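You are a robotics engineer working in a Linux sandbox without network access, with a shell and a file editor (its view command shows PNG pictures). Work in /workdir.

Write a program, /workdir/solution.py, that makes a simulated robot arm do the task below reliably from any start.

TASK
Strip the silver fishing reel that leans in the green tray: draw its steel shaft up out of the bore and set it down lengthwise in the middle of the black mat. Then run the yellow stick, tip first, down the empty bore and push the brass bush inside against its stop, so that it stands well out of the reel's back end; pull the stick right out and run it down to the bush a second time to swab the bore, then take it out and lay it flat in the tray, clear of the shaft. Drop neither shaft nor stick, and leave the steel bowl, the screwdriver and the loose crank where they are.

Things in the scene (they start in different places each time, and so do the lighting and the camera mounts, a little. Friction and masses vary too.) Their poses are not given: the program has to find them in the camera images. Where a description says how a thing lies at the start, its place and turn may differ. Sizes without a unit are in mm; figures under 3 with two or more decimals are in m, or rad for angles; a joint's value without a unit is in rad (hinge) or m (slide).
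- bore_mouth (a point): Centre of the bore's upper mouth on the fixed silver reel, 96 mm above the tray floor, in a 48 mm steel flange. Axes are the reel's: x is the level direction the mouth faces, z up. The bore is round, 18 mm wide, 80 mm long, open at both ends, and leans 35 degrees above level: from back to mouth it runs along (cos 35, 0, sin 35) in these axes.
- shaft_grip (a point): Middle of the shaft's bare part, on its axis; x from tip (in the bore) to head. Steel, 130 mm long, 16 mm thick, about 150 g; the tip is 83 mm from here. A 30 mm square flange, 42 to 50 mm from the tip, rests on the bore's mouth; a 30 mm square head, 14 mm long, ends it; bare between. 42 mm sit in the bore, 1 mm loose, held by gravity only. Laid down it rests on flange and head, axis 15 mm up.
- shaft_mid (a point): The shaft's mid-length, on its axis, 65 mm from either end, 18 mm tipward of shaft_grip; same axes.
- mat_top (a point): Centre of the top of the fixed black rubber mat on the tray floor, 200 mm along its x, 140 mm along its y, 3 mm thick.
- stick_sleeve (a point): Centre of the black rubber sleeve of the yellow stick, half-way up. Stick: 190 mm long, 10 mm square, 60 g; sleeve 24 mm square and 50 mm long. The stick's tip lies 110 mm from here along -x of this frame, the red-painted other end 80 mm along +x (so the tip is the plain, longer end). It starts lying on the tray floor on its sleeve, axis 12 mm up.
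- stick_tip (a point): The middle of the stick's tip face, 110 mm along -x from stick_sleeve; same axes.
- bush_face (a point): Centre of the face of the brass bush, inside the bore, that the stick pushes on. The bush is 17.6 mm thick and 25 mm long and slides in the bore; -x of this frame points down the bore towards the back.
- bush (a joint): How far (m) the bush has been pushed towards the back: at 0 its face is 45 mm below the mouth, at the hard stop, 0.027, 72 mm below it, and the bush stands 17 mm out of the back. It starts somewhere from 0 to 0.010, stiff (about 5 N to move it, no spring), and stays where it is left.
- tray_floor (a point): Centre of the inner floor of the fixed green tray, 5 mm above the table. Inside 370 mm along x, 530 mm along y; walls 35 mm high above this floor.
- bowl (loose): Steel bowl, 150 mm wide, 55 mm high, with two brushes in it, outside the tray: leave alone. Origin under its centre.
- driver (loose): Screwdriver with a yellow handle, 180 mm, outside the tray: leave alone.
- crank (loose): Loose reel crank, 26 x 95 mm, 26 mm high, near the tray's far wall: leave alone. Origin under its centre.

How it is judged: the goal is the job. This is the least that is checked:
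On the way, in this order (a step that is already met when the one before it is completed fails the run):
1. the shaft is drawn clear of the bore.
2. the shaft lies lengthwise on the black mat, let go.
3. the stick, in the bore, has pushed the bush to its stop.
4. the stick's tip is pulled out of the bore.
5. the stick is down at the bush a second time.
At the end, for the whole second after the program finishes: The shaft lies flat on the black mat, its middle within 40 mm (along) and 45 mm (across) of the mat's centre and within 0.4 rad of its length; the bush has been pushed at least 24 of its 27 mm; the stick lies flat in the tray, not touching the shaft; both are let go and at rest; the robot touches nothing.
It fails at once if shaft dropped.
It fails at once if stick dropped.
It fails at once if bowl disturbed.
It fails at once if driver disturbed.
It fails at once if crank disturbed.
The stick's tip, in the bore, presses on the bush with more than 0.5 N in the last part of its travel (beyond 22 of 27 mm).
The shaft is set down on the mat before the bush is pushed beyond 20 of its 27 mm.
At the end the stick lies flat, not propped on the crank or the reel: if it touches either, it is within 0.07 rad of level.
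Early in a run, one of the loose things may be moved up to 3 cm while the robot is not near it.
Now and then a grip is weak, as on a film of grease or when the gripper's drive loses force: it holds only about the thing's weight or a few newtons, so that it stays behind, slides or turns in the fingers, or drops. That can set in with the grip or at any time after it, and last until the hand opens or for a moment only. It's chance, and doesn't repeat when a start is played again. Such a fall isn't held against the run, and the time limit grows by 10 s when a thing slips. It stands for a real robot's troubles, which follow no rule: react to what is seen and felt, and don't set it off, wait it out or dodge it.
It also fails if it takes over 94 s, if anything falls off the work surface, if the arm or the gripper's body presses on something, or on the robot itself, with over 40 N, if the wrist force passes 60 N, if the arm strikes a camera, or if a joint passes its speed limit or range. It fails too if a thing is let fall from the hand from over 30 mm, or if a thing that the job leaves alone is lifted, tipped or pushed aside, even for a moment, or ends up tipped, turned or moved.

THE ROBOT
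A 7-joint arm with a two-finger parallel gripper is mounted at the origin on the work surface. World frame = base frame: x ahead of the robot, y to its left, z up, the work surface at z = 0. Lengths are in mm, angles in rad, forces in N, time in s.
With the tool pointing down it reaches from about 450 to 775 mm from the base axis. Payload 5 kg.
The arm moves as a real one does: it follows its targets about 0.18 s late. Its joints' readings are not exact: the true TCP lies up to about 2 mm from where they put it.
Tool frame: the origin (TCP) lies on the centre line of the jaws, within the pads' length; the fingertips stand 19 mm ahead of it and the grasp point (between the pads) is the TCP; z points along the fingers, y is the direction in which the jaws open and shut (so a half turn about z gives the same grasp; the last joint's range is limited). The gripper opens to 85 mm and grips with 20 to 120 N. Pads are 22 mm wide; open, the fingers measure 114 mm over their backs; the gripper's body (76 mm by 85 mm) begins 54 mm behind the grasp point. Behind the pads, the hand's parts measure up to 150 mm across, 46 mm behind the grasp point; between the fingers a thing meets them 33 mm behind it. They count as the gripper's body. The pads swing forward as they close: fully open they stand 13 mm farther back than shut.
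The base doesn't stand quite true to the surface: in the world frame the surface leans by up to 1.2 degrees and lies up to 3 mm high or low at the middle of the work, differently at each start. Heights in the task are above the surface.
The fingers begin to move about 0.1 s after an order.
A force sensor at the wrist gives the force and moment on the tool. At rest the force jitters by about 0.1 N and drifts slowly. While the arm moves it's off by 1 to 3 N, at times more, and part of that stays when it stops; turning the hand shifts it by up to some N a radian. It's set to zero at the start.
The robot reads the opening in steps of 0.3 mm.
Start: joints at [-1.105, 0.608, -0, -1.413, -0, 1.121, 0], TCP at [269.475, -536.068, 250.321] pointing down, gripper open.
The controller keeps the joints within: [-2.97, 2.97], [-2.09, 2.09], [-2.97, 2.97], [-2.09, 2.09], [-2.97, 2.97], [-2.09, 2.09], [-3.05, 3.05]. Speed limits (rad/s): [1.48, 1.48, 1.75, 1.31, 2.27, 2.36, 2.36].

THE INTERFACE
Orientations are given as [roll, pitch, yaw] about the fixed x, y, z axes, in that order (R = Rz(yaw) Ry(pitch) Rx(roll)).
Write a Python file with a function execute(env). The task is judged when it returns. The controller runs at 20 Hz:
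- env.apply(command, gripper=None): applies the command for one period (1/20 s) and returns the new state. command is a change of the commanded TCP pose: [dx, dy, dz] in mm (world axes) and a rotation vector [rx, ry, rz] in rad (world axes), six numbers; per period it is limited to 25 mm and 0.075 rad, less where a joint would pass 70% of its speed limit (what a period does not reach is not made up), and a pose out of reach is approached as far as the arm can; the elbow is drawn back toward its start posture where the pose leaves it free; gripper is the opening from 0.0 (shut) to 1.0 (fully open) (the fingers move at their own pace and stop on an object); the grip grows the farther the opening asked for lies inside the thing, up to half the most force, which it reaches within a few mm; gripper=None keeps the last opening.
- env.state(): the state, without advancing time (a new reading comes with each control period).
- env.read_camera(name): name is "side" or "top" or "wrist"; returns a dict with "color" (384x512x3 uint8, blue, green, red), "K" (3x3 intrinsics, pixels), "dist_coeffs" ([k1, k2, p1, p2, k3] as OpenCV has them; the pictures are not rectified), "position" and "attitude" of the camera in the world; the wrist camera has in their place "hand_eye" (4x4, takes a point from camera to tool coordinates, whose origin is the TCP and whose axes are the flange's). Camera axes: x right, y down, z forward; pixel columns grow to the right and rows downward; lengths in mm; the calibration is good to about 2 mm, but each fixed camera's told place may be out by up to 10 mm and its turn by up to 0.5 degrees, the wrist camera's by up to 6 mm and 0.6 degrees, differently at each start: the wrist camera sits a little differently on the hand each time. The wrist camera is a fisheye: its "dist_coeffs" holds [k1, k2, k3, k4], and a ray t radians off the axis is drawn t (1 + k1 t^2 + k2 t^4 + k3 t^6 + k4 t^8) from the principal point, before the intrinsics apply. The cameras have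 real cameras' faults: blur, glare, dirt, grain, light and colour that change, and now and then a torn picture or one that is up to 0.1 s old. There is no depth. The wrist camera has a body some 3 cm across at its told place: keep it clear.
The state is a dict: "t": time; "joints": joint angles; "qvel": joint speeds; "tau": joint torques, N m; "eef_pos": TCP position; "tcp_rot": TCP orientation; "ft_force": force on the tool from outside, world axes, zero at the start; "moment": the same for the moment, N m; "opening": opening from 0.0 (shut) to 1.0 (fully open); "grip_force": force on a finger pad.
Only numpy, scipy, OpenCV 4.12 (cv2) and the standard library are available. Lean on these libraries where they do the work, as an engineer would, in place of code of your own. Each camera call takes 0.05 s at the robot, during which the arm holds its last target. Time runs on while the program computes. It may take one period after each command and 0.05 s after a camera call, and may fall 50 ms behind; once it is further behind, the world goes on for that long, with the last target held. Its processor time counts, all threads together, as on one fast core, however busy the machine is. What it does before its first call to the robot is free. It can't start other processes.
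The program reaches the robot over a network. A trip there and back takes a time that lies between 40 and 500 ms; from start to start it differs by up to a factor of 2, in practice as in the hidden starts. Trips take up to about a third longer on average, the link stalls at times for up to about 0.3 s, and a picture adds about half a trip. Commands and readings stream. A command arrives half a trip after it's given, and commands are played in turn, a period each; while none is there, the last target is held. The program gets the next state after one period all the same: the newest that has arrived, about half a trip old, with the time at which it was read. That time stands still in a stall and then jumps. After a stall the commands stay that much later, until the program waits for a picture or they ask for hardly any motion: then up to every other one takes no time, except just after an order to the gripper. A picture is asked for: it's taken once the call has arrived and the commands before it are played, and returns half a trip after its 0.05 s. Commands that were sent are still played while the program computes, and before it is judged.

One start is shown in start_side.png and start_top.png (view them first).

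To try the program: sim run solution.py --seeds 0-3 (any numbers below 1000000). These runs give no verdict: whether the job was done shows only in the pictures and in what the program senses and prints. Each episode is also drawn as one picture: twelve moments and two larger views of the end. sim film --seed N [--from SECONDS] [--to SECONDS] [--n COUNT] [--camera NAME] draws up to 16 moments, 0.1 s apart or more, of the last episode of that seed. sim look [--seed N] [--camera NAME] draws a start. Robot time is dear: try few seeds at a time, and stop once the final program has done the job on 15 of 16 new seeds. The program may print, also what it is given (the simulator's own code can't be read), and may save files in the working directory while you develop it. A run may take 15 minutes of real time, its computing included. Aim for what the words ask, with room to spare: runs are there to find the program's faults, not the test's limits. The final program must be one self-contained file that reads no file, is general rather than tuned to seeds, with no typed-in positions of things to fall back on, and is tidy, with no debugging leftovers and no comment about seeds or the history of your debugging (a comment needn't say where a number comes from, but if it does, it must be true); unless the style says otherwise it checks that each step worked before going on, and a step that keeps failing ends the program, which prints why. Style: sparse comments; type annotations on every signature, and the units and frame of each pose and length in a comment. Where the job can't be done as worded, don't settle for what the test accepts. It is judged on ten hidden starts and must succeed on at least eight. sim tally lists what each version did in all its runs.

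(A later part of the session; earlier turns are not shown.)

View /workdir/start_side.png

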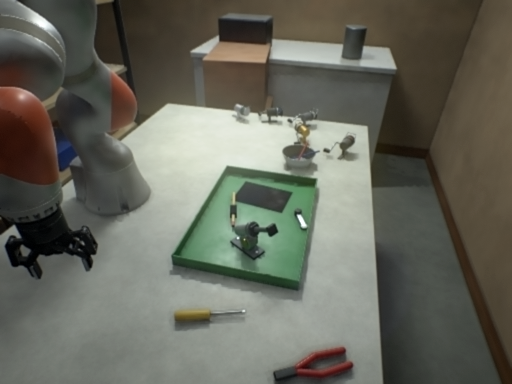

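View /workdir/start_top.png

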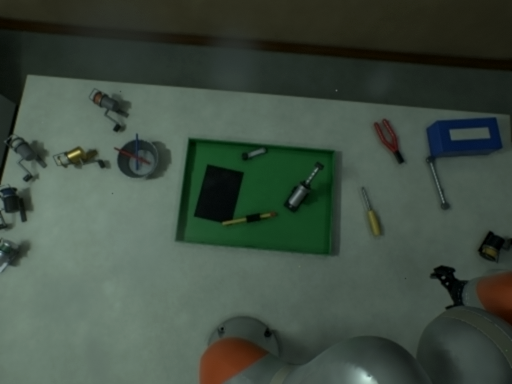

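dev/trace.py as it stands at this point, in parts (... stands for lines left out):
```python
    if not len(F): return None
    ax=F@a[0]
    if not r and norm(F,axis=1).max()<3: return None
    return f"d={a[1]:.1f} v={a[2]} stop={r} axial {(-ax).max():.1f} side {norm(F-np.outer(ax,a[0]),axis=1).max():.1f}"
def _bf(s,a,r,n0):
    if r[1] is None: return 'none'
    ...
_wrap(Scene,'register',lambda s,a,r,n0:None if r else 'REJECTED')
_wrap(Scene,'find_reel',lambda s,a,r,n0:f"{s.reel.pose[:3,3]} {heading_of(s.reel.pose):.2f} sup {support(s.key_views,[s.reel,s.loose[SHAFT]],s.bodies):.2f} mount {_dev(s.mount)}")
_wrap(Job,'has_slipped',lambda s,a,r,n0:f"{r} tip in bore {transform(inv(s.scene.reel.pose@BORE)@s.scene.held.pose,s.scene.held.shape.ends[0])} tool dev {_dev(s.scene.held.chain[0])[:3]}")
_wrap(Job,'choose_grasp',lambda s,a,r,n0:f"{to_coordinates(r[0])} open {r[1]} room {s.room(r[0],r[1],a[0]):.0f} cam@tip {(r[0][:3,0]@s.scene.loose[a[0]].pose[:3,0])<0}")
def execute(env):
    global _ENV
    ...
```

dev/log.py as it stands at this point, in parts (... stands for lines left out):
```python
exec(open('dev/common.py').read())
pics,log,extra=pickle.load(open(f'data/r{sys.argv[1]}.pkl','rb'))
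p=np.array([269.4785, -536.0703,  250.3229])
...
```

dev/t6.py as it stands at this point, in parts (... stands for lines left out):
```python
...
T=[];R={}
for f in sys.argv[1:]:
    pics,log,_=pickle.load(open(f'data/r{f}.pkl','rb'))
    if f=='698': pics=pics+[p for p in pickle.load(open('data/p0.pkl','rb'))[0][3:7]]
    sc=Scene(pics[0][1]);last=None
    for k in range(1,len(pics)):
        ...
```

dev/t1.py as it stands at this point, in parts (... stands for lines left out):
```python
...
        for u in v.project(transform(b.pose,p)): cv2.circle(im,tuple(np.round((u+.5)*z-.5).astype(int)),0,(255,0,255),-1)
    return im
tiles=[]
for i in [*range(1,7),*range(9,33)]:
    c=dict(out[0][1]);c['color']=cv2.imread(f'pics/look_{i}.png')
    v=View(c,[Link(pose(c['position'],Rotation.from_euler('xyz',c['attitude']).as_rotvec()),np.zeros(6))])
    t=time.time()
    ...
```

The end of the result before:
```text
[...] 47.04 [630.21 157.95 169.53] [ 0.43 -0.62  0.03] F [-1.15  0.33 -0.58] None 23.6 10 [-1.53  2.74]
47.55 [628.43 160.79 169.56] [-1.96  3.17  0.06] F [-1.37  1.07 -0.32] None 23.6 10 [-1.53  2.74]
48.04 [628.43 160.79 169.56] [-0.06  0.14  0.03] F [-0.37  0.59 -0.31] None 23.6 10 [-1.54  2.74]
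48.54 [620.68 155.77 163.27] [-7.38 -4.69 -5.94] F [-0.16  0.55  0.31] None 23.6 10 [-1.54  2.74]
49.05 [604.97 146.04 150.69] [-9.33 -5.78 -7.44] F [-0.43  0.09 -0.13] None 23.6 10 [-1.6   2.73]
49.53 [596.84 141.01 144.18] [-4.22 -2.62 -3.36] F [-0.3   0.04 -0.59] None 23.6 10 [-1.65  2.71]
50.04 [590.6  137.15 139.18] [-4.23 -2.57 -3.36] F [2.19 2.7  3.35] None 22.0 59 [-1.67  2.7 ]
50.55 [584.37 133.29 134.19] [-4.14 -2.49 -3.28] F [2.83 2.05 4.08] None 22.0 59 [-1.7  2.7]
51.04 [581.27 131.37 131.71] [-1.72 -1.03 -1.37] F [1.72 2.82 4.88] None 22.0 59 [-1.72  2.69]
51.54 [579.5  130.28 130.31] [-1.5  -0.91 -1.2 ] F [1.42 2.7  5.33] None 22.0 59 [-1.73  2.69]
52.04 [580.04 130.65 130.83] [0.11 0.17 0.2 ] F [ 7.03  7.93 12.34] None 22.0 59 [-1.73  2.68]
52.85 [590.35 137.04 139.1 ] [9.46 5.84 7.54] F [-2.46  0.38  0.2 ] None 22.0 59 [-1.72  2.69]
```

```bash
cd /workdir; python3 - <<'E'
s=open('src/b_models.py').read()
a=s.index('SHAFT_PATTERN');b=s.index('CRANK_PATTERN')
s=s[:a]+'''SHAFT_PATCHES = [(-30, 46, 0, 6, 0.5), (-82, -44, 0, 6, 0.3), (33, 47, 8, 15, 0.1), (-42, -32, 8, 15, 0.1),
                 (-80, -52, 13, 22, -0.3), (-22, 22, 13, 22, -0.5), (56, 76, 0, 6, -0.12), (-104, -88, 0, 6, -0.08)]
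SHAFT_PATTERN: Pattern = {("not green", 16): SHAFT_PATCHES}
GLEAM_PATTERN: Pattern = {("not green", 25): SHAFT_PATCHES}
'''+s[b:]
s=s.replace('''x along it; mm.
CRANK = Shape([Box((-48, 48), (-13, 13), (0, 26))])''','''x along it; mm, with a margin all round.
CRANK = Shape([Box((-54, 54), (-19, 19), (0, 29))])''')
open('src/b_models.py','w').write(s)

s=open('src/d_arm.py').read()
s=s.replace('''lost what they held
''','''lost what they held
        self.weakened = False  # whether the grip has been weak at any time since the fingers closed
''')
s=s.replace('''    def step(self''','''    @property
    def firm(self) -> bool:
        return self.state["grip_force"] > FIRM_GRIP

    def step(self''',1)
s=s.replace('''        if self.opening < self.least_opening:''','''        self.weakened |= not self.firm
        if self.opening < self.least_opening:''')
s=s.replace('''            if waited > 4 and self.state["grip_force"] > FIRM_GRIP:
                break
''','''            if waited > 4 and self.firm and -4.5 < self.opening - width < 2:
                self.least_opening, self.weakened = width - 5.5, False
                return True
        return False
''').replace('def close_on(self, width: float) -> None:','def close_on(self, width: float) -> bool:').replace('letting it centre the hand."""','letting it centre the hand. True if it is held firmly."""')
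s=s.replace('FIRM_GRIP = 15.0','FIRM_GRIP = 30.0')
s=s.replace('''1.35, 1e-3)
''','''TURN_SPEED, 1e-3)
            if min(duration, times[-1]) > CORNER_PAUSE:
                knots.append(start)
                times.append(times[-1] + CORNER_PAUSE)
''').replace('BUMP_FORCE =','TRAVEL_SPEED = 380.0  # mm/s\nTURN_SPEED = 1.35  # rad/s\nCORNER_PAUSE = 0.12  # s, which keeps a rounded corner tight\nBUMP_FORCE =').replace('speed: float = 380','speed: float = TRAVEL_SPEED')
s=s.replace('''        """Pass through tool poses in free space; back off and fail if something is hit."""
        start, before = self.target, norm(self.force)
        targets = self.route(waypoints, speed)
''','''        """Pass through tool poses in free space (mm/s, mm); back off and fail if something is hit."""
        start, before = self.target, norm(self.force)
        targets = self.route(waypoints, speed)
''').replace('''        """Wait until the tool is within a tolerance (mm) of its target, or has stopped short of it."""''','''        """Wait until the tool is within a tolerance (mm) of its target; fail if it stops well short of it."""''').replace('''            self.target = self.tool

    def resting''','''            self.target = self.tool
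            raise StepFailed("the arm stopped short of its target")

    def resting''')
open('src/d_arm.py','w').write(s)

s=open('src/e_scene.py').read()
s=s.replace('plan.search(SHAFT_PATTERN, FULL_TURN, 0,','plan.search(GLEAM_PATTERN, FULL_TURN, 0,')
a=s.index('    def track_grip');b=s.index('    def depth')
s=s[:a]+'''    def refine_grip(self, view: View) -> None:
        """Refit the held part in the hand, but for its pitch and height, which its resting pose told better."""
        grip = self.held.link
        grip.nominal = grip.value
        fit([(view, self.held)], [grip], self.bodies, (6, 3, 2))
        if support([view], [self.held], self.bodies) < PLAUSIBLE:
            grip.value = grip.nominal

    def track_grip(self, view: View, search: bool) -> bool | None:
        """Whether the held part has slipped; None if unclear. With `search`, its new pose is found and noted."""
        if Match(view, self.held, self.bodies, 2).expected.sum() < 25:
            return None
        score, body = self.best_fit([view], itertools.islice(self.held_guesses(), None if search else 1))
        if score < (PLAUSIBLE if search else SURE):
            return None
        change = inv(self.held.link.value) @ body.link.value
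        if norm(change[:3, 3]) < SLIP[0] and abs(change[0, 2]) < SLIP[1]:
            return False
        if search:
            self.held.link.value = body.link.value
        return search or None

'''+s[b:]
s=s.replace('''        self.seen_grip: Pose | None = None  # that pose as it appears to the camera
''','').replace('''        self.seen_grip = None
''','').replace('part, tool = self.held.shape, self.held.chain[0]','part, tool, grip = self.held.shape, self.held.chain[0], self.held.link.value').replace('self.seen_grip','grip').replace('as it last looked','as it was')
s=s.replace('SLIP = 3.0  # mm of apparent','SLIP = (3.0, 0.05)  # mm and rad of apparent')
s=s.replace('''        """World height (mm) of the highest obstacle."""
''','''        """World height (mm) of the highest obstacle; a part that is unaccounted for may stand out of the bore."""
        if not {SHAFT, STICK} <= {body.shape for body in self.bodies}:
            return transform(self.reel.pose @ BORE, np.ptp(STICK.ends, axis=0))[2]
''')
s=s.replace("read from the top camera's picture","read from a fixed camera's picture")
open('src/e_scene.py','w').write(s)
E
cat > src/f_job.py <<'E'
# ---------------------------------------------------------------- the job

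UP = np.array([0.0, 0.0, 1.0])
TRIES = 4
HEADROOM = 30.0  # mm kept above all obstacles on the way
APPROACH = 35.0  # mm run along the fingers into and out of a grasp
STAND_OFF = 18.0  # mm between the mouth and a tip that is right out
LODGED = 33.0  # mm down the bore from which a part stays in it when let go
RELEASE = 12.0  # mm by which the fingers open beyond a part's width to let it go
PUSH_FORCE = 14.0  # N, well above what moves the bush
LEANS = np.radians([20, 28, 12, 35, 4])
AIM_OFFSETS = [(0, 0), (0, 3), (0, -3), (3, 0), (-3, 0), (0, 6), (0, -6)]  # mm across and up at the mouth


def tool_on(part: Part, along: float, lean: float, camera_at_tip: bool) -> Pose:
    """Tool pose in the part's frame: gripping at `along` (mm), leaning back from the tip (rad), 3 mm off the floor."""
    height = FINGERTIP * np.cos(lean) + 11 * abs(np.sin(lean)) + 3 - part.rest
    return pose((along, 0, 0), (0, lean, 0)) @ flat_pose(0, 0, height / np.cos(lean), np.pi * camera_at_tip) @ DOWN


def backed(tool: Pose) -> Pose:
    """The tool pose drawn back along the fingers."""
    return tool @ pose((0, 0, -APPROACH))


def upright(place: Pose) -> Pose:
    """The pose rolled about its own x until its y is level and its z upward in its parent frame."""
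    return flat_pose(*place[:3, 3], heading_of(place)) @ pose(rotvec=(0, -np.arcsin(place[2, 0]), 0))


def roomiest(options: Iterable[Option], room: Callable[[Option], float], wanted: float, what: str) -> Option:
    """The first option with the wanted room (mm), or else the one with the most."""
    most, choice = 0.0, None
    for option in options:
        found = room(option)
        if found > most + 1:
            most, choice = found, option
        if most >= wanted:
            break
    if choice is None:
        raise StepFailed(f"there is no room to {what}")
    return choice


class Job:
    """The steps of the job. Each checks its outcome and can be started over from wherever it failed."""

    def __init__(self, env: Any) -> None:
        self.env = env
        self.arm = Arm(env)
        self.scene: Scene | None = None
        self.view: View | None = None  # the newest wrist view
        self.fixed_cameras = itertools.cycle(["top", "top", "side"])
        self.free_opening = FULL_OPENING  # mm that the fingers had room for at the last grasp
        self.first_grip = pose()  # pose of the held part in the tool frame when it was gripped
        self.tool_error = np.zeros(3)  # mm, world: where the camera puts the stick's tip, less where the joints do
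        self.tare = np.zeros(3)  # N, world: the force read with the held part touching nothing

    def run(self) -> None:
        self.attempt("finding the things", self.survey)
        self.attempt("clearing the mat", self.clear_mat)
        self.attempt("moving the shaft to the mat", self.stow_shaft)
        self.attempt("pushing the bush", lambda: self.run_down(BUSH_FIRST))
        self.attempt("pulling the stick out", lambda: self.take_out(STICK))
        self.attempt("swabbing the bore", lambda: self.run_down(BUSH_STOP - 6))
        self.attempt("putting the stick away", self.stow_stick)

    def attempt(self, name: str, step: Callable[[], None]) -> None:
        for _ in range(TRIES):
            try:
                if self.arm.opening < self.arm.least_opening:
                    self.let_go(self.free_opening)
                return step()
            except StepFailed as failure:
                print(f"{self.arm.state['t']:.1f} s, {name}: {failure}")
        raise StepFailed(f"{name} failed {TRIES} times")

    # ---- looking

    def look(self) -> View:
        for _ in range(TRIES):
            picture = self.env.read_camera("wrist")
            self.arm.state = self.env.state()
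            view = self.scene.register(picture, self.arm.tool, self.arm.opening)
            if view:
                self.view = view
                return view
        raise StepFailed("the wrist camera's pictures don't show the tray where it should be")

    def overview(self, across: float = 0.0) -> Pose:
        """Tool pose from which the camera sees the whole tray, shifted along the tray's y (mm)."""
        return self.scene.floor.value @ flat_pose(-60, across, 260, 0) @ DOWN

    def survey(self) -> None:
        """Map the tray from a fixed camera and two wrist views, which also calibrate the wrist camera."""
        scene = self.scene = self.scene or Scene(self.env.read_camera(next(self.fixed_cameras)))
        scene.key_views, scene.matches = [], []
        self.arm.move(self.overview())
        above = self.look()
        side = 1 if scene.reel.link.value[1, 3] > 0 else -1
        self.arm.move(scene.reel.pose @ flat_pose(20, 25 * side, 120, 1.2 * side) @ pose(rotvec=(0, 0.4, 0)) @ DOWN)
        self.look()
        scene.find_reel()
        scene.locate(STICK, [above], flat_only=True)
        scene.find_crank(above)

    def seek(self, part: Part) -> View:
        """Search the tray for a part whose place is unknown."""
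        for across in (0, 130, -130):
            self.travel(self.overview(across))
            if self.scene.locate(part, [self.look()]):
                return self.view
        raise StepFailed(f"the {part.name} is nowhere to be seen")

    def confirm(self, part: Part, earlier: Sequence[View] = ()) -> None:
        """Look at a part that isn't held, and update its pose."""
        if not any(self.scene.locate(part, [*views, self.look()]) for views in (earlier, ())):
            del self.scene.loose[part]
            raise StepFailed(f"the {part.name} is not where it should be")

    @property
    def grip(self) -> Pose:
        """Pose of the held part in the tool frame."""
        return self.scene.held.link.value

    def has_slipped(self) -> bool:
        """Look whether the held part has moved in the hand, and note where it is now."""
        slipped = self.scene.track_grip(self.look(), search=False)
        return bool(self.scene.track_grip(self.look(), search=True) if slipped is None else slipped)

    # ---- moving

    def bulk(self, opening: float) -> Array:
        """Points (mm, tool frame) on the hand at an opening (mm) and on what it holds."""
        hand = hand_shape(opening, bulky=True).skin
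        return np.vstack([hand, transform(self.grip, self.scene.held.shape.skin)]) if self.scene.held else hand

    def above(self, tool: Pose) -> Pose:
        """The tool pose raised until the hand and what it holds pass over everything."""
        lowest = transform(tool, self.bulk(0))[:, 2].min()
        return displaced(tool, UP * max(0, self.scene.ceiling() + HEADROOM - lowest))

    def travel(self, *goals: Pose, opening: float | None = None) -> None:
        """Go up, over and down to a tool pose, and on through any further ones, with the fingers at an opening (mm)."""
        self.arm.move(self.above(self.arm.target), self.above(goals[0]), *goals, opening=opening)

    def room(self, tool: Pose, points: Array, part: Part) -> float:
        """Clearance (mm) of tool-frame points from all but the part, at a tool pose and above; -1 if out of reach."""
        points = transform(tool, points)
        least = self.scene.clearance(points, part)
        if least < 0 or min(joint_room(tool), joint_room(self.above(backed(tool)))) < 0:
            return -1.0
        back = -APPROACH * tool[:3, 2]
        shifts = [back / 2, back, back + 30 * UP, back + 65 * UP, 20 * UP, 50 * UP, 85 * UP]
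        return min(least, self.scene.clearance(np.vstack([points + shift for shift in shifts]), part))

    # ---- gripping and laying down

    def choose_grasp(self, part: Part) -> tuple[Pose, float]:
        """Tool pose and opening (mm) for a grasp that is clear of everything and suits the part's next use."""
        floor = self.scene.floor.value
        place = floor @ upright(inv(floor) @ self.scene.loose[part].pose)
        in_bore = self.scene.depth(part, place) > 0

        def room(option: tuple[bool, float, float, float]) -> float:
            camera_at_tip, along, lean, spare = option
            hold = tool_on(part, along, lean, camera_at_tip)
            least = self.room(place @ hold, self.bulk(part.width + spare), part)
            return -1.0 if least > 0 and part is STICK and next(self.bore_rolls(inv(hold)), None) is None else least

        sides = (True, False) if part is STICK and not in_bore else (False, True)
        holds = part.holds[::-1] if part is SHAFT and not in_bore else part.holds
        options = itertools.product(sides, holds, LEANS, (RELEASE + 10, RELEASE))
        camera_at_tip, along, lean, spare = roomiest(options, room, 7, f"grip the {part.name}")
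        return place @ tool_on(part, along, lean, camera_at_tip), part.width + spare

    def pick(self, part: Part) -> None:
        """Grip a part wherever it is, unless it is already held."""
        scene, arm = self.scene, self.arm
        if scene.held:
            return
        earlier = [] if part in scene.loose else [self.seek(part)]
        tool, opening = self.choose_grasp(part)
        self.travel(self.above(backed(tool)), opening=opening)
        self.confirm(part, earlier)
        scene.find_crank(self.view)
        tool, self.free_opening = self.choose_grasp(part)
        self.travel(backed(tool), opening=self.free_opening)
        if arm.feed(tool[:3, 2], [(APPROACH - 10, 50), (10, 20)], 6, arm.force, dwell=6):
            self.let_go(self.free_opening)
            raise StepFailed(f"the fingers met something on the way to the {part.name}")
        self.tare = arm.force
        if not arm.close_on(part.width):
            failure = f"no firm grip on the {part.name}: {arm.opening:.1f} mm, {arm.state['grip_force']:.0f} N"
            self.let_go(self.free_opening)
            raise StepFailed(failure)
        scene.take(part, tool)
        self.first_grip = self.grip
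        scene.refine_grip(self.look())
        if part is STICK and self.held_depth() > 0:
            arm.move(self.bore_tool(self.grip, self.held_depth() - 2, self.held_roll()), speed=30)
            self.tare = arm.resting_force()

    def let_go(self, opening: float) -> None:
        """Open the fingers to this gap (mm) and draw them back and up."""
        self.scene.held = None
        self.arm.open_to(opening)
        self.arm.move(backed(self.arm.target), self.above(backed(self.arm.target)))

    def plan_landing(self, places: Sequence[Pose]) -> tuple[Pose, list[Pose]]:
        """The first of some poses for the held part that has room, and the tool poses from touch-down to lying there.

        A part that has turned in the fingers lands on its lower end and is swung level about it.
        """
        part = self.scene.held.shape
        turn = difference(pose(), inv(self.first_grip) @ self.grip)[4]
        pivot = transform(inv(self.grip), (0, 0, FINGERTIP / 2)) * (1, 0, 0)
        level = self.grip @ pose(pivot, (0, -turn, 0)) @ pose(-pivot)
        points = np.vstack([hand_shape(part.width + RELEASE, bulky=True).skin, transform(level, part.skin)])
        place = roomiest(places, lambda place: self.room(place @ inv(level), points, part), 7, f"lay the {part.name} down")
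        lever = (part.ends[int(turn > 0)] - pivot)[0]
        return place, [displaced(place @ inv(level), lever * place[:3, :3] @ (1 - np.cos(angle), 0, np.sin(angle)))
                       for angle in np.linspace(0, turn, int(abs(turn) / 0.025) + 1)[::-1]]

    def lay(self, places: Sequence[Pose]) -> None:
        """Set the held part down at the first of some poses that has room, let go, and see where it lies."""
        scene, arm, part = self.scene, self.arm, self.scene.held.shape
        self.travel(self.above(self.plan_landing(places)[1][0]))
        self.has_slipped()
        if part is SHAFT:
            scene.locate(STICK, [self.view], flat_only=True)
        scene.find_crank(self.view)
        place, swing = self.plan_landing(places)
        unsure = arm.weakened or separation(self.first_grip, self.grip) > 5
        stages = [(6, 30), (14, 6)] if unsure else [(6, 30), (3.5, 7)]
        self.travel(displaced(swing[0], UP * (sum(distance for distance, _ in stages) + 2.5)))
        tare = arm.force
        landed = arm.feed(-UP, stages, 4, tare)
        if len(swing) > 2:
            landed = arm.trace([displaced(tool, 2.5 * UP) for tool in swing], 20, tare)
        if not landed and not arm.feed(-UP, [(6, 2.5)], 3, tare, dwell=6):
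            print(f"no touch-down was felt under the {part.name}")
        scene.loose[part] = scene.lying(part, inv(scene.floor.value) @ place)
        self.let_go(part.width + RELEASE)
        self.confirm(part)

    # ---- working in the bore

    @property
    def outward(self) -> Array:
        """World direction up the bore."""
        return (self.scene.reel.pose @ BORE)[:3, 0]

    def held_depth(self) -> float:
        """How far (mm) the held part's tip is down the bore when the tool is at its target."""
        return self.scene.depth(self.scene.held.shape, displaced(self.arm.target @ self.grip, self.tool_error))

    def held_roll(self) -> float:
        """Roll (rad) about the bore of the held stick, which is in line with it."""
        place = inv(self.scene.reel.pose @ BORE) @ self.arm.target @ self.grip
        return float(np.arctan2(place[2, 1], place[1, 1]))

    def bore_tool(self, grip: Pose, depth: float, roll: float) -> Pose:
        """Tool pose that has the stick, held at `grip` (tool frame), at a depth (mm) and roll (rad) in the bore."""
        stick = self.scene.reel.pose @ BORE @ pose(-STICK.ends[0] - (depth, 0, 0), (roll, 0, 0))
        return displaced(stick @ inv(grip), -self.tool_error)

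    def bore_rolls(self, grip: Pose) -> Iterator[float]:
        """The rolls (rad) about the bore, least first, at which the arm can run the stick, so held, down it."""
        for roll in np.radians([0, 10, -10, 20, -20]):
            if all(joint_room(self.bore_tool(grip, depth, roll)) > 0 for depth in (BUSH_STOP + 5, -2 * STAND_OFF)):
                yield roll

    def leave_in_bore(self, why: str) -> None:
        """Give up a bad grip on a part that is lodged in the bore, and fail the step so that it is gripped anew."""
        part, reel = self.scene.held.shape, self.scene.reel
        self.scene.loose[part] = Body(part, *reel.chain, Link(lodged(part, self.held_depth()), IN_BORE_SIGMA))
        self.let_go(self.free_opening)
        raise StepFailed(why)

    def take_out(self, part: Part) -> None:
        """Get hold of a part and, if it is in the bore, draw it right out."""
        arm = self.arm
        self.pick(part)
        depth = self.held_depth()
        if depth > LODGED:  # a short trial pull, after which a bad grip can still be given up
            stuck = arm.feed(unit(self.outward + (arm.target @ self.grip)[:3, 0]), [(10, 40)], 15, self.tare)
            arm.settle(1.0)
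            if self.has_slipped() or stuck or not arm.firm:
                arm.feed(-self.outward, [(depth - 2 - self.held_depth(), 12)], 6, self.tare)
                self.leave_in_bore(f"the {part.name} does not come firmly with the hand")
        for _ in range(TRIES):
            if self.held_depth() < -STAND_OFF / 2:
                return
            if arm.feed(self.outward, [(self.held_depth() + STAND_OFF, 60)], 15, self.tare):
                raise StepFailed(f"the {part.name} is stuck in the bore")
            arm.settle(0.6)
            self.has_slipped()
        raise StepFailed(f"the {part.name} keeps sliding in the fingers")

    def require_good_grip(self) -> None:
        """Lay the stick down to grip it anew if it is held weakly or has moved far in the fingers."""
        shift, turn = map(norm, difference(self.first_grip, self.grip).reshape(2, 3))
        if not self.arm.firm or shift > 7 or turn > 0.12 or next(self.bore_rolls(self.grip), None) is None:
            self.stow_stick()
            raise StepFailed("the stick was held badly and has been laid down")

    def enter(self) -> None:
        """Bring the stick to the mouth and ease its tip in, trying beside the spot if it lands on the flange."""
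        scene, arm = self.scene, self.arm
        self.require_good_grip()
        if self.held_depth() < -2 * STAND_OFF:
            roll = min(self.bore_rolls(self.grip), key=lambda roll: 6 * abs(roll) + abs(
                resting_joints(self.bore_tool(self.grip, 0, roll))[6] - arm.state["joints"][6]))
            self.travel(self.bore_tool(self.grip, -2 * STAND_OFF, roll), self.bore_tool(self.grip, -STAND_OFF, roll))
            self.has_slipped()
            self.require_good_grip()
            scene.refine_grip(self.view)
        roll, grip, tool = self.held_roll(), self.grip, self.view.chain[0]
        self.tool_error = transform((tool.value - tool.nominal) @ grip, STICK.ends[0])
        for across, up in AIM_OFFSETS:
            scene.held.link.value = grip @ pose(rotvec=np.array([0, up, -across]) / STICK.ends[0, 0])
            arm.move(self.bore_tool(self.grip, -4, roll), speed=80, tolerance=0.6)
            self.tare = arm.resting_force()
            if not arm.feed(-self.outward, [(8, 8)], 4, self.tare, dwell=4):
                return
            arm.feed(self.outward, [(5, 40)], 20, self.tare)
        scene.held.link.value = grip
        self.stow_stick()
        raise StepFailed("the stick's tip did not find the bore, and it has been laid down")

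    def run_down(self, clear: float) -> None:
        """Run the stick down the bore, known to be clear to a depth (mm), until the bush stands against its stop."""
        arm = self.arm
        self.pick(STICK)
        if self.held_depth() < 3:
            self.enter()
        depths = np.maximum.accumulate([self.held_depth(), clear - 3, BUSH_STOP - 2.5, BUSH_STOP + 6])
        stopped = arm.feed(-self.outward, list(zip(np.diff(depths), (40, 18, 5))), PUSH_FORCE, self.tare, dwell=6)
        arm.settle(0.6)
        slipped = self.has_slipped()
        depth = self.held_depth()
        if (slipped or not arm.firm) and depth > LODGED:
            self.leave_in_bore("the grip on the stick gave way")
        if not stopped or depth < BUSH_STOP - 2:
            self.take_out(STICK)
            raise StepFailed(f"the bush's stop was not felt; the tip got {depth:.0f} mm down the bore")

    # ---- putting things down

    def clear_mat(self) -> None:
        """Move the stick aside if it reaches over the middle of the mat."""
        hand = transform(tool_on(SHAFT, SHAFT.holds[0], LEANS[0], False), hand_shape(SHAFT.width + RELEASE, bulky=True).skin)
        points, stick = np.vstack([SHAFT.skin, hand]), self.scene.loose.get(STICK)
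        if not stick or all(stick.distance(transform(place, points)).min() < 9 for place in self.scene.mat_places(16)):
            self.stow_stick()

    def stow_shaft(self) -> None:
        self.take_out(SHAFT)
        self.lay(self.scene.mat_places(36))
        place = inv(self.scene.mat.pose) @ self.scene.loose[SHAFT].pose
        middle = transform(place, SHAFT.ends.mean(axis=0))
        if np.any(np.abs(middle - (0, 0, SHAFT.rest)) > (36, 40, 5)) or abs(place[0, 0]) < np.cos(0.2):
            raise StepFailed("the shaft does not lie lengthwise in the middle of the mat")

    def stow_stick(self) -> None:
        self.take_out(STICK)
        self.lay(self.scene.floor_places(self.arm.target, self.arm.state["joints"][6]))
        ends = transform(inv(self.scene.floor.value) @ self.scene.loose[STICK].pose, STICK.ends)
        if np.any(np.abs(ends - (0, 0, STICK.rest)) > (*TRAY_HALF, 7)):
            raise StepFailed("the stick does not lie flat in the tray")


def execute(env: Any) -> None:
    cv2.setNumThreads(1)
    try:
        Job(env).run()
    except StepFailed as failure:
        print(f"giving up: {failure}")
    else:
        print("job done")
E
python3 - <<'E'
s=open('/workdir/src/d_arm.py').read()
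a=s.index('    def feed');b=s.index('    def close_on')
s=s[:a]+'''    def careful_step(self, target: Pose) -> None:
        """One period towards a tool pose, then wait if the link has stalled, so as not to push on blindly."""
        time = self.state["t"]
        self.step(target)
        for _ in range(12):
            if self.state["t"] == time:
                self.step()

    def feed(self, direction: Array, stages: Sequence[Span], limit: float, tare: Array, dwell: int = 0) -> bool:
        """Advance along a world direction in stages (mm, mm/s), yielding sideways, then dwell for some periods.

        True if a force of `limit` (N) beyond the tare stopped it.
        """
        counts = [max(0, int(np.ceil(distance / speed / PERIOD))) for distance, speed in stages]
        advances = [distance / count for (distance, _), count in zip(stages, counts) for _ in range(count)]
        for advance in advances + [0.0] * dwell:
            self.careful_step(displaced(self.target, advance * direction + self.give_way(tare, direction)))
            if (tare - self.force) @ direction > limit:
                lead = difference(self.tool, self.target)[:3] @ direction
                self.step(displaced(self.target, -min(lead + 0.2, MAX_RECOIL) * direction))
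                return True
        return False

    def trace(self, targets: Iterable[Pose], limit: float, tare: Array) -> bool:
        """Follow tool poses, one per period. True if a force of `limit` (N) beyond the tare stopped it."""
        for target in targets:
            self.careful_step(target)
            if norm(self.force - tare) > limit:
                self.step(self.tool)
                return True
        return False

'''+s[b:]
s=s.replace('''                self.step(displaced(self.target, -min(lead + 0.2, MAX_RECOIL) * direction))
''','''                self.recoil(-(lead + 0.2) * direction)
''').replace('''                self.step(self.tool)
''','''                self.recoil(difference(self.target, self.tool)[:3])
''').replace('''    def feed(self''','''    def recoil(self, shift: Array) -> None:
        """Shift the target (mm, world) as fast as the controller is sure to take it."""
        count = int(norm(shift) / 7) + 1
        for _ in range(count):
            self.step(displaced(self.target, shift / count))

    def feed(self''',1)
open('/workdir/src/d_arm.py','w').write(s)
s=open('/workdir/src/e_scene.py').read()
a=s.index('        for out in range(0, 60');b=s.index('        eye = transform(inv(self.floor.value), view')
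s=s[:a]+'''        for depth in np.arange(BUSH_STOP if part is STICK else SHAFT_DEPTH, 12, -9):
            yield ODD, Body(part, *self.reel.chain, Link(lodged(part, depth), IN_BORE_SIGMA))
'''+s[b:]
s=s.replace('''            yield 0.03, self.lying(part, place @ pose((shift, 0, 0)))
''','''            yield LIKELY, self.lying(part, place @ pose((shift, 0, 0)))
        if flat_only:
            return
''').replace('yield 0.18,','yield RARE,').replace('yield 0.15,','yield RARE,').replace('yield 0.1 * (','yield ODD * (')
s=s.replace('def resting_guesses(self, part: Part, view: View)','def resting_guesses(self, part: Part, view: View, flat_only: bool)').replace('daring: float = 1.0','flat_only: bool = False').replace(", among guesses up to a handicap;",";").replace('itertools.takewhile(lambda guess: guess[0] <= daring, self.resting_guesses(part, views[-1]))','self.resting_guesses(part, views[-1], flat_only)')
s=s.replace('SLIP =','LIKELY, ODD, RARE = 0.03, 0.1, 0.16  # edge support that a guess must have beyond that of the expected pose\nSLIP =')
s=s.replace('Link(SHAFT_SEATED, SEATED_SIGMA)','Link(lodged(SHAFT, SHAFT_DEPTH), SEATED_SIGMA)')
s=s.replace('class Scene:','''def lodged(part: Part, depth: float) -> Pose:
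    """Pose, in the reel frame, of a part left a depth (mm) down the bore, sagging as far as its play lets it."""
    return BORE @ pose((0, 0, -part.play), (0, 2 * part.play / depth, 0)) @ pose(-part.ends[0] - (depth, 0, 0))


class Scene:''')
a=s.index('    def mat_places');b=s.index('    def floor_places')
s=s[:a]+'''    def mat_places(self, furthest: float) -> list[Pose]:
        """Poses of the shaft lengthwise on the mat, from its middle outwards to `furthest` (mm)."""
        shifts = sorted(itertools.product(range(-30, 31, 10), range(-35, 36, 5)), key=norm)
        return [self.mat.pose @ pose((*shift, SHAFT.rest) - SHAFT.ends.mean(axis=0)) @ turned
                for shift in shifts if norm(shift) <= furthest for turned in (pose(), SHAFT.reversed)]

'''+s[b:]
s=s.replace('place @ flat_pose(part.ends.sum(), 0, 0, np.pi)','place @ part.reversed')
s=s.replace('twist: float) -> Iterator[Pose]:','twist: float) -> list[Pose]:').replace('''        for index in np.argsort(cost)[:300]:
            yield self.lying(STICK, flat_pose(x[index], y[index], 0, heading[index])).pose''','''        return [self.lying(STICK, flat_pose(x[i], y[i], 0, heading[i])).pose for i in np.argsort(cost)[:300]]''')
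open('/workdir/src/e_scene.py','w').write(s)
s=open('/workdir/src/b_models.py').read()
a=s.index('SHAFT_SEATED');b=s.index('\n',a)
s=s[:a]+'SHAFT_DEPTH = 41.7  # of its tip when it sits in the bore'+s[b:]
s=s.replace('\nSTICK_PLAY = 2.5  # mm to each side in the bore','').replace('rest=15,','rest=15, play=1.1,').replace('rest=12,','rest=12, play=2.5,').replace('rest: float, holds','rest: float, play: float, holds').replace('''        self.holds =''','''        self.play = play  # to each side in the bore
        self.holds =''').replace('''(1, 0, 0))

''','''(1, 0, 0))
        self.reversed = flat_pose(self.ends.sum(), 0, 0, np.pi)  # turned end for end, in its own frame

''').replace('holds=(-6, 6)','holds=(-6, 4)')
open('/workdir/src/b_models.py','w').write(s)
s=open('/workdir/dev/trace.py').read()
s=s.replace('-a[4]','-a[3]').replace('d={a[1]:.1f} v={a[2]}','{np.ravel(a[1])}').replace("room {s.room(r[0],r[1],a[0]):.0f}","room {s.room(r[0],s.bulk(r[1]),a[0]):.0f}")
open('/workdir/dev/trace.py','w').write(s)
E
cat > dev/fake.py <<'E'
# Kinematic dry run of the planner on the layouts seen in the top pictures (no robot).
exec(open('dev/common.py').read())
top=pickle.load(open('data/p0.pkl','rb'))[0][0][1]
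class Env:
    def __init__(s): s.q=np.array([-1.105,.608,0,-1.413,0,1.121,0]);s.T=forward(s.q)[0];s.t=0;s.o=85;s.F=np.zeros(3);s.room=np.full(7,9.);s.v=0;s.cl=(99,);s.q6=9;s.step=0
    def state(s): return dict(t=s.t,joints=s.q,eef_pos=s.T[:3,3],tcp_rot=Rotation.from_matrix(s.T[:3,:3]).as_euler('xyz'),ft_force=s.F,opening=s.o/85,grip_force=60)
    def apply(s,c,g=None):
        s.T=displaced(s.T,c[:3],c[3:]);q=follow(follow(s.q,s.T,POSTURE_PULL),s.T,0)
        s.v=max(s.v,*(abs(q-s.q)/.05/JOINT_SPEEDS*.58));s.step=max(s.step,norm(c[:3])/25,norm(c[3:])/.075);s.q=q;s.t+=.05;s.room=np.minimum(s.room,JOINT_RANGES-abs(q));s.q6=min(s.q6,q[5])
        if g is not None: s.o=g*85
        sc=job.scene;pts=hand_shape(round(s.o),True).skin
        if sc.held and job.held_depth()<-15: pts=job.bulk(round(s.o))
        pts=transform(s.T,pts);pts=pts[pts[:,2]<200]
        for b in sc.obstacles:
            if len(pts): s.cl=min(s.cl,(round(b.distance(pts).min(),1),round(s.t,1),getattr(b.shape,'name',len(b.shape.solids))))
        return s.state()
def close(a,w): env.o=w;env.t+=.9;a.weakened=False;return True
Arm.close_on=close
_f=Arm.feed
def feed(a,d,st,lim,tare,dwell=0):
    if lim==PUSH_FORCE: st=[*st[:2],(3,2.5)]
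    if lim==3: st=[(2.5,2)]
    _f(a,d,st,lim,tare,dwell);return lim in(3,PUSH_FORCE)
Arm.feed=feed
def settle(a,t=0): env.t+=.5
Arm.settle=settle
class V: chain=[Link(pose(),np.zeros(6))]
def look(j): env.t+=.3;j.view=V;return V
Job.look=look
Scene.locate=lambda *a,**k:True;Scene.refine_grip=Scene.find_reel=lambda *a:None;Scene.track_grip=lambda *a,**k:False
fc=Scene.find_crank;Scene.find_crank=lambda *a:None
rng=np.random.default_rng(int(sys.argv[1]))
for i in eval(sys.argv[2]):
    c=dict(top);c['color']=cv2.imread(f'pics/look_{i}.png');sc=Scene(c)
    sc.loose[SHAFT]=Body(SHAFT,*sc.reel.chain,Link(lodged(SHAFT,SHAFT_DEPTH),SEATED_SIGMA))
    fc(sc,View(c,[Link(pose(c['position'],Rotation.from_euler('xyz',c['attitude']).as_rotvec()),np.zeros(6))]))
    if int(sys.argv[1]):
        p=sc.loose[STICK].link.value
        for _ in range(200):
            sc.loose[STICK].link.value=displaced(p,(*rng.uniform(-25,25,2),0),(0,0,rng.uniform(-3.2,3.2)))
            if sc.clearance(transform(sc.loose[STICK].pose,STICK.skin),STICK)>5:break
    env=Env();job=Job(env);job.scene=sc;g=[]
    cg=job.choose_grasp
    def cg2(p):
        t=time.time();r=cg(p);g.append((p.name[:2],round(job.room(r[0],job.bulk(r[1]),p)),int(r[0][:3,0]@sc.loose[p].pose[:3,0]<0),round(time.time()-t,1)));return r
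    job.choose_grasp=cg2
    try: job.run()
    except StepFailed as e: print('FAIL',e)
    sh=SHAFT in sc.loose and transform(inv(sc.mat.pose)@sc.loose[SHAFT].pose,SHAFT.ends.mean(0))[:2]
    print(i,'t %.0f'%env.t,'jroom',env.room[[3,6]],'q6 %.2f v %.2f step %.2f'%(env.q6,env.v,env.step),'clear',*env.cl,g[1::2],sh,CRANK in sc.loose,STICK in sc.loose and round(sc.clearance(transform(sc.loose[STICK].pose,STICK.skin),STICK)))
E
export OMP_NUM_THREADS=1; L='[*range(1,7),*range(9,33)]'; for k in 0 1 2; do python3 dev/fake.py $k "$L" > /tmp/f$k 2>&1 & done; wait; cat /tmp/f0 /tmp/f1 /tmp/f2
```

```text
1 t 56 jroom [0.22 0.29] q6 0.48 v 0.58 step 0.93 clear 6.0 18.9 shaft [('sh', 22, 0, 0.0), ('st', 56, 1, 0.0)] [-0. -0.] True 34
2 t 56 jroom [0.17 0.54] q6 0.31 v 0.54 step 0.92 clear 6.0 18.2 shaft [('sh', 22, 0, 0.0), ('st', 52, 1, 0.0)] [ 0. -0.] True 38
3 t 56 jroom [0.14 0.44] q6 0.29 v 0.58 step 0.92 clear 6.0 18.1 shaft [('sh', 22, 0, 0.0), ('st', 6, 1, 0.5)] [-0.  0.] True 41
4 t 56 jroom [0.04 0.36] q6 0.34 v 0.59 step 0.92 clear 6.0 18.5 shaft [('sh', 22, 0, 0.0), ('st', 31, 1, 0.0)] [-0.  0.] True 45
5 t 56 jroom [0.22 0.4 ] q6 0.49 v 0.58 step 0.92 clear 6.0 18.4 shaft [('sh', 22, 0, 0.0), ('st', 52, 1, 0.0)] [0. 0.] True 38
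6 t 56 jroom [0.2  0.42] q6 0.56 v 0.55 step 0.92 clear 6.0 18.3 shaft [('sh', 22, 0, 0.0), ('st', 27, 1, 0.0)] [-0. -0.] True 40
9 t 71 jroom [0.16 0.41] q6 0.47 v 0.60 step 0.92 clear 6.0 16.6 stick [('st', 19, 1, 0.0), ('sh', 22, 0, 0.0), ('st', 29, 1, 0.0)] [ 0. -0.] True 40
19.4 s, pushing the bush: there is no room to grip the stick
19.4 s, pushing the bush: there is no room to grip the stick
19.4 s, pushing the bush: there is no room to grip the stick
19.4 s, pushing the bush: there is no room to grip the stick
FAIL pushing the bush failed 4 times
10 t 20 jroom [0.22 1.99] q6 0.54 v 0.54 step 0.92 clear 6.0 18.7 shaft [('sh', 22, 0, 0.0)] [0. 0.] True 51
11 t 56 jroom [0.21 0.36] q6 0.57 v 0.54 step 0.92 clear 6.0 18.4 shaft [('sh', 22, 0, 0.0), ('st', 27, 1, 0.0)] [ 0. -0.] True 33
12 t 57 jroom [0.23 0.42] q6 0.49 v 0.60 step 0.92 clear 6.0 19.3 shaft [('sh', 22, 0, 0.0), ('st', 60, 1, 0.0)] [-0.  0.] True 38
13 t 58 jroom [0.06 0.7 ] q6 0.31 v 0.59 step 0.92 clear 6.0 18.2 shaft [('sh', 22, 0, 0.0), ('st', 8, 1, 0.1)] [0. 0.] True 43
14 t 56 jroom [0.21 0.43] q6 0.39 v 0.58 step 0.92 clear 6.0 18.9 shaft [('sh', 22, 0, 0.0), ('st', 27, 1, 0.0)] [ 0. -0.] True 44
15 t 56 jroom [0.17 0.4 ] q6 0.53 v 0.58 step 0.92 clear 6.0 18.5 shaft [('sh', 22, 0, 0.0), ('st', 32, 1, 0.0)] [ 0. -0.] True 44
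16 t 56 jroom [0.17 0.42] q6 0.47 v 0.58 step 0.92 clear 6.0 18.8 shaft [('sh', 22, 0, 0.0), ('st', 35, 1, 0.0)] [0. 0.] True 40
17 t 55 jroom [0.09 0.28] q6 0.39 v 0.58 step 0.93 clear 6.0 18.6 shaft [('sh', 22, 0, 0.0), ('st', 23, 1, 0.0)] [0. 0.] True 38
18 t 57 jroom [0.16 0.27] q6 0.38 v 0.59 step 0.92 clear 6.0 18.9 shaft [('sh', 22, 0, 0.0), ('st', 23, 1, 0.0)] [-0.  0.] True 35
19 t 54 jroom [0.24 2.19] q6 0.30 v 0.58 step 0.92 clear 6.0 18.2 shaft [('sh', 22, 0, 0.0), ('st', 6, 0, 0.3)] [ 0. -0.] True 37
20 t 55 jroom [0.22 2.29] q6 0.43 v 0.59 step 0.92 clear 6.0 18.9 shaft [('sh', 22, 0, 0.0), ('st', 7, 0, 0.1)] [-0.  0.] True 36
21 t 55 jroom [0.19 0.37] q6 0.47 v 0.58 step 0.93 clear 6.0 18.3 shaft [('sh', 22, 0, 0.0), ('st', 19, 1, 0.0)] [-0. -0.] True 37
22 t 56 jroom [0.21 0.37] q6 0.32 v 0.59 step 0.92 clear 6.0 18.4 shaft [('sh', 22, 0, 0.0), ('st', 11, 1, 0.0)] [0. 0.] True 38
23 t 55 jroom [0.15 2.13] q6 0.40 v 0.59 step 0.92 clear 6.0 18.6 shaft [('sh', 22, 0, 0.0), ('st', 35, 0, 0.1)] [0. 0.] True 39
24 t 71 jroom [0.22 0.38] q6 0.31 v 0.59 step 0.92 clear 6.0 17.2 stick [('st', 59, 1, 0.0), ('sh', 22, 0, 0.0), ('st', 19, 1, 0.0)] [ 0. -0.] True 42
25 t 57 jroom [0.16 1.07] q6 0.46 v 0.59 step 0.92 clear 4.2 26.4 5 [('sh', 22, 0, 0.0), ('st', 4, 1, 0.3)] [-0.  0.] True 41
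26 t 55 jroom [0.22 2.  ] q6 0.53 v 0.58 step 0.92 clear 6.0 18.5 shaft [('sh', 22, 0, 0.0), ('st', 21, 0, 0.1)] [0. 0.] True 37
27 t 55 jroom [0.24 2.37] q6 0.53 v 0.58 step 0.92 clear 6.0 18.7 shaft [('sh', 22, 0, 0.0), ('st', 11, 0, 0.1)] [ 0. -0.] True 50
28 t 57 jroom [0.24 0.56] q6 0.28 v 0.59 step 0.92 clear 6.0 18.8 shaft [('sh', 22, 0, 0.0), ('st', 11, 1, 0.1)] [0. 0.] True 40
29 t 57 jroom [0.26 0.78] q6 0.38 v 0.59 step 0.92 clear 6.0 18.3 shaft [('sh', 22, 0, 0.0), ('st', 7, 1, 0.3)] [-0. -0.] True 48
30 t 70 jroom [0.03 0.54] q6 0.34 v 0.59 step 0.91 clear 6.0 16.7 stick [('st', 19, 1, 0.0), ('sh', 22, 0, 0.0), ('st', 8, 1, 0.0)] [0. 0.] True 44
31 t 55 jroom [0.18 2.38] q6 0.45 v 0.59 step 0.92 clear 6.0 18.2 shaft [('sh', 22, 0, 0.0), ('st', 21, 0, 0.1)] [-0. -0.] True 34
32 t 55 jroom [0.16 2.11] q6 0.40 v 0.59 step 0.92 clear 6.0 18.4 shaft [('sh', 22, 0, 0.0), ('st', 29, 0, 0.1)] [ 0. -0.] True 38
1 t 60 jroom [0.22 0.29] q6 0.48 v 0.58 step 0.92 clear 6.0 18.9 shaft [('sh', 22, 0, 0.0), ('st', 46, 1, 0.0)] [-0. -0.] True 34
2 t 55 jroom [0.22 0.44] q6 0.30 v 0.54 step 0.93 clear 6.0 18.2 shaft [('sh', 22, 0, 0.0), ('st', 61, 1, 0.0)] [ 0. -0.] True 43
3 t 55 jroom [0.14 2.01] q6 0.29 v 0.59 step 0.92 clear 6.0 18.1 shaft [('sh', 22, 0, 0.0), ('st', 6, 0, 0.3)] [-0.  0.] True 42
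19.2 s, pushing the bush: there is no room to grip the stick
19.2 s, pushing the bush: there is no room to grip the stick
19.2 s, pushing the bush: there is no room to grip the stick
19.2 s, pushing the bush: there is no room to grip the stick
FAIL pushing the bush failed 4 times
4 t 20 jroom [0.21 2.32] q6 0.61 v 0.57 step 0.92 clear 6.0 18.5 shaft [('sh', 22, 0, 0.0)] [-0.  0.] True 18
5 t 56 jroom [0.22 0.4 ] q6 0.49 v 0.59 step 0.92 clear 6.0 18.4 shaft [('sh', 22, 0, 0.0), ('st', 35, 1, 0.0)] [0. 0.] True 38
6 t 56 jroom [0.2  0.42] q6 0.56 v 0.55 step 0.92 clear 6.0 18.3 shaft [('sh', 22, 0, 0.0), ('st', 16, 1, 0.0)] [-0. -0.] True 40
9 t 71 jroom [0.02 0.55] q6 0.26 v 0.61 step 0.92 clear 6.0 17.5 stick [('st', 24, 1, 0.0), ('sh', 22, 0, 0.0), ('st', 31, 1, 0.0)] [ 0. -0.] True 53
10 t 57 jroom [0.15 0.97] q6 0.37 v 0.55 step 0.92 clear 6.0 18.7 shaft [('sh', 22, 0, 0.0), ('st', 8, 1, 0.1)] [0. 0.] True 49
11 t 56 jroom [0.21 0.41] q6 0.33 v 0.59 step 0.92 clear 6.0 18.4 shaft [('sh', 22, 0, 0.0), ('st', 15, 1, 0.0)] [ 0. -0.] True 33
12 t 57 jroom [0.23 0.42] q6 0.49 v 0.60 step 0.93 clear 6.0 19.3 shaft [('sh', 22, 0, 0.0), ('st', 49, 1, 0.0)] [-0.  0.] True 38
13 t 56 jroom [0.22 0.28] q6 0.56 v 0.59 step 0.92 clear 6.0 18.2 shaft [('sh', 22, 0, 0.0), ('st', 26, 1, 0.0)] [0. 0.] True 50
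14 t 56 jroom [0.21 0.31] q6 0.36 v 0.58 step 0.92 clear 6.0 18.9 shaft [('sh', 22, 0, 0.0), ('st', 22, 1, 0.0)] [ 0. -0.] True 43
15 t 58 jroom [0.08 0.55] q6 0.28 v 0.60 step 0.92 clear 6.0 18.5 shaft [('sh', 22, 0, 0.0), ('st', 27, 1, 0.1)] [ 0. -0.] True 44
16 t 56 jroom [0.17 0.43] q6 0.42 v 0.58 step 0.92 clear 6.0 18.8 shaft [('sh', 22, 0, 0.0), ('st', 34, 1, 0.0)] [0. 0.] True 40
17 t 56 jroom [0.09 0.28] q6 0.39 v 0.58 step 0.92 clear 6.0 18.6 shaft [('sh', 22, 0, 0.0), ('st', 31, 1, 0.0)] [0. 0.] True 38
18 t 56 jroom [0.18 0.33] q6 0.47 v 0.59 step 0.92 clear 6.0 18.9 shaft [('sh', 22, 0, 0.0), ('st', 16, 1, 0.0)] [-0.  0.] True 46
19 t 56 jroom [0.24 0.28] q6 0.46 v 0.59 step 0.93 clear 6.0 18.2 shaft [('sh', 22, 0, 0.0), ('st', 12, 1, 0.0)] [ 0. -0.] True 35
20 t 55 jroom [0.22 2.29] q6 0.43 v 0.59 step 0.92 clear 6.0 18.9 shaft [('sh', 22, 0, 0.0), ('st', 22, 0, 0.1)] [-0.  0.] True 36
21 t 54 jroom [0.19 2.4 ] q6 0.47 v 0.58 step 0.92 clear 6.0 18.3 shaft [('sh', 22, 0, 0.0), ('st', 13, 0, 0.1)] [-0. -0.] True 37
19.1 s, pushing the bush: there is no room to grip the stick
19.1 s, pushing the bush: there is no room to grip the stick
19.1 s, pushing the bush: there is no room to grip the stick
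19.1 s, pushing the bush: there is no room to grip the stick
FAIL pushing the bush failed 4 times
22 t 20 jroom [0.24 2.03] q6 0.61 v 0.53 step 0.92 clear 6.0 18.4 shaft [('sh', 22, 0, 0.0)] [0. 0.] True 39
19.3 s, pushing the bush: there is no room to grip the stick
19.3 s, pushing the bush: there is no room to grip the stick
19.3 s, pushing the bush: there is no room to grip the stick
19.3 s, pushing the bush: there is no room to grip the stick
FAIL pushing the bush failed 4 times
23 t 20 jroom [0.19 2.13] q6 0.48 v 0.55 step 0.92 clear 6.0 18.6 shaft [('sh', 22, 0, 0.0)] [0. 0.] True 75
24 t 57 jroom [0.22 0.38] q6 0.29 v 0.59 step 0.92 clear 6.0 18.4 shaft [('sh', 22, 0, 0.0), ('st', 28, 1, 0.0)] [ 0. -0.] True 42
25 t 57 jroom [0.16 1.07] q6 0.47 v 0.59 step 0.92 clear 6.0 18.9 shaft [('sh', 22, 0, 0.0), ('st', 14, 1, 0.1)] [-0.  0.] True 41
26 t 56 jroom [0.22 0.34] q6 0.38 v 0.59 step 0.92 clear 6.0 18.5 shaft [('sh', 22, 0, 0.0), ('st', 25, 1, 0.0)] [0. 0.] True 37
27 t 58 jroom [0.24 0.28] q6 0.53 v 0.58 step 0.92 clear 5.6 26.2 1 [('sh', 22, 0, 0.0), ('st', 13, 1, 0.0)] [ 0. -0.] True 42
28 t 56 jroom [0.24 0.38] q6 0.59 v 0.59 step 0.92 clear 6.0 18.8 shaft [('sh', 22, 0, 0.0), ('st', 44, 1, 0.0)] [0. 0.] True 35
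29 t 57 jroom [0.26 0.35] q6 0.46 v 0.59 step 0.92 clear 6.0 18.3 shaft [('sh', 22, 0, 0.0), ('st', 10, 1, 0.0)] [-0. -0.] True 48
30 t 57 jroom [0.03 1.07] q6 0.36 v 0.58 step 0.92 clear 6.0 18.1 shaft [('sh', 22, 0, 0.0), ('st', 24, 1, 0.0)] [0. 0.] True 51
31 t 59 jroom [0.18 0.3 ] q6 0.45 v 0.59 step 0.92 clear 6.0 18.2 shaft [('sh', 22, 0, 0.0), ('st', 41, 1, 0.0)] [-0. -0.] True 34
32 t 56 jroom [0.19 0.31] q6 0.47 v 0.59 step 0.92 clear 6.0 18.4 shaft [('sh', 22, 0, 0.0), ('st', 39, 1, 0.0)] [ 0. -0.] True 38
1 t 57 jroom [0.22 0.29] q6 0.28 v 0.58 step 0.92 clear 6.0 18.9 shaft [('sh', 22, 0, 0.0), ('st', 27, 1, 0.0)] [-0. -0.] True 34
2 t 56 jroom [0.22 0.41] q6 0.45 v 0.58 step 0.93 clear 6.0 18.2 shaft [('sh', 22, 0, 0.0), ('st', 55, 1, 0.0)] [ 0. -0.] True 39
3 t 56 jroom [0.25 0.35] q6 0.28 v 0.56 step 0.92 clear 6.0 18.1 shaft [('sh', 22, 0, 0.0), ('st', 20, 1, 0.0)] [-0.  0.] True 45
4 t 56 jroom [0.21 0.29] q6 0.58 v 0.58 step 0.92 clear 6.0 18.5 shaft [('sh', 22, 0, 0.0), ('st', 44, 1, 0.0)] [-0.  0.] True 41
5 t 56 jroom [0.22 0.4 ] q6 0.32 v 0.59 step 0.92 clear 6.0 18.4 shaft [('sh', 22, 0, 0.0), ('st', 28, 1, 0.0)] [0. 0.] True 38
6 t 56 jroom [0.2 0.3] q6 0.56 v 0.59 step 0.92 clear 6.0 18.2 shaft [('sh', 22, 0, 0.0), ('st', 28, 1, 0.0)] [-10. -10.] True 39
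9 t 57 jroom [0.08 0.55] q6 0.34 v 0.63 step 0.92 clear 6.0 18.9 shaft [('sh', 22, 0, 0.0), ('st', 14, 1, 0.0)] [ 0. -0.] True 53
19.4 s, pushing the bush: there is no room to grip the stick
19.4 s, pushing the bush: there is no room to grip the stick
19.4 s, pushing the bush: there is no room to grip the stick
19.4 s, pushing the bush: there is no room to grip the stick
FAIL pushing the bush failed 4 times
10 t 20 jroom [0.22 1.99] q6 0.54 v 0.54 step 0.92 clear 6.0 18.7 shaft [('sh', 22, 0, 0.0)] [0. 0.] True 33
11 t 70 jroom [0.21 0.37] q6 0.35 v 0.59 step 0.92 clear 6.0 17.0 stick [('st', 51, 1, 0.0), ('sh', 22, 0, 0.0), ('st', 9, 1, 0.0)] [ 0. -0.] True 33
12 t 57 jroom [0.23 0.41] q6 0.49 v 0.60 step 0.92 clear 6.0 19.3 shaft [('sh', 22, 0, 0.0), ('st', 78, 1, 0.0)] [-0.  0.] True 38
13 t 56 jroom [0.22 0.28] q6 0.56 v 0.59 step 0.92 clear 6.0 18.2 shaft [('sh', 22, 0, 0.0), ('st', 19, 1, 0.0)] [0. 0.] True 50
14 t 72 jroom [0.19 0.43] q6 0.50 v 0.58 step 0.92 clear 6.0 18.1 stick [('st', 44, 1, 0.0), ('sh', 22, 0, 0.0), ('st', 21, 1, 0.0)] [ 0. -0.] True 44
15 t 56 jroom [0.22 0.34] q6 0.62 v 0.58 step 0.92 clear 6.0 18.5 shaft [('sh', 22, 0, 0.0), ('st', 39, 1, 0.0)] [ 0. -0.] True 36
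16 t 56 jroom [0.17 0.43] q6 0.32 v 0.58 step 0.92 clear 6.0 18.8 shaft [('sh', 22, 0, 0.0), ('st', 48, 1, 0.0)] [0. 0.] True 40
17 t 58 jroom [0.09 0.29] q6 0.39 v 0.58 step 0.92 clear 6.0 18.6 shaft [('sh', 22, 0, 0.0), ('st', 41, 1, 0.0)] [0. 0.] True 38
18 t 59 jroom [0.13 0.65] q6 0.42 v 0.59 step 0.92 clear 5.8 26.8 1 [('sh', 22, 0, 0.0), ('st', 8, 1, 0.1)] [-0.  0.] True 41
19 t 56 jroom [0.24 0.55] q6 0.30 v 0.58 step 0.92 clear 6.0 18.2 shaft [('sh', 22, 0, 0.0), ('st', 7, 1, 0.1)] [ 0. -0.] True 45
20 t 56 jroom [0.26 0.36] q6 0.51 v 0.59 step 0.93 clear 6.0 18.9 shaft [('sh', 22, 0, 0.0), ('st', 34, 1, 0.0)] [-0.  0.] True 38
21 t 58 jroom [0.05 0.96] q6 0.33 v 0.58 step 0.92 clear 6.0 18.3 shaft [('sh', 22, 0, 0.0), ('st', 14, 1, 0.1)] [ -0. -15.] True 40
19.1 s, pushing the bush: there is no room to grip the stick
19.1 s, pushing the bush: there is no room to grip the stick
19.1 s, pushing the bush: there is no room to grip the stick
19.1 s, pushing the bush: there is no room to grip the stick
FAIL pushing the bush failed 4 times
22 t 20 jroom [0.24 2.03] q6 0.61 v 0.53 step 0.92 clear 6.0 18.4 shaft [('sh', 22, 0, 0.0)] [0. 0.] True 41
23 t 56 jroom [0.17 0.31] q6 0.46 v 0.58 step 0.92 clear 6.0 18.6 shaft [('sh', 22, 0, 0.0), ('st', 31, 1, 0.0)] [0. 0.] True 38
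24 t 57 jroom [0.22 0.38] q6 0.39 v 0.59 step 0.92 clear 6.0 18.4 shaft [('sh', 22, 0, 0.0), ('st', 27, 1, 0.0)] [ 0. -0.] True 42
25 t 57 jroom [0.1  0.36] q6 0.27 v 0.59 step 0.92 clear 6.0 18.9 shaft [('sh', 22, 0, 0.0), ('st', 10, 1, 0.0)] [-0.  0.] True 36
26 t 56 jroom [0.22 0.24] q6 0.30 v 0.54 step 0.92 clear 6.0 18.5 shaft [('sh', 22, 0, 0.0), ('st', 10, 1, 0.0)] [0. 0.] True 36
27 t 56 jroom [0.24 0.38] q6 0.41 v 0.58 step 0.95 clear 6.0 18.7 shaft [('sh', 22, 0, 0.0), ('st', 10, 1, 0.1)] [ 0. -0.] True 42
28 t 60 jroom [0.24 0.38] q6 0.67 v 0.59 step 0.92 clear 6.0 18.8 shaft [('sh', 22, 0, 0.0), ('st', 18, 1, 0.0)] [0. 0.] True 35
29 t 57 jroom [0.26 0.78] q6 0.38 v 0.59 step 0.92 clear 6.0 18.3 shaft [('sh', 22, 0, 0.0), ('st', 8, 1, 0.1)] [-0. -0.] True 48
30 t 70 jroom [0.12 0.54] q6 0.44 v 0.59 step 0.92 clear 6.0 16.8 stick [('st', 51, 1, 0.0), ('sh', 22, 0, 0.0), ('st', 33, 1, 0.0)] [0. 0.] True 44
31 t 60 jroom [0.18 0.3 ] q6 0.45 v 0.59 step 0.92 clear 6.0 18.2 shaft [('sh', 22, 0, 0.0), ('st', 19, 1, 0.0)] [-0. -0.] True 34
32 t 57 jroom [0.14 0.66] q6 0.37 v 0.59 step 0.92 clear 6.0 18.4 shaft [('sh', 22, 0, 0.0), ('st', 20, 1, 0.0)] [ 0. -0.] True 38
```

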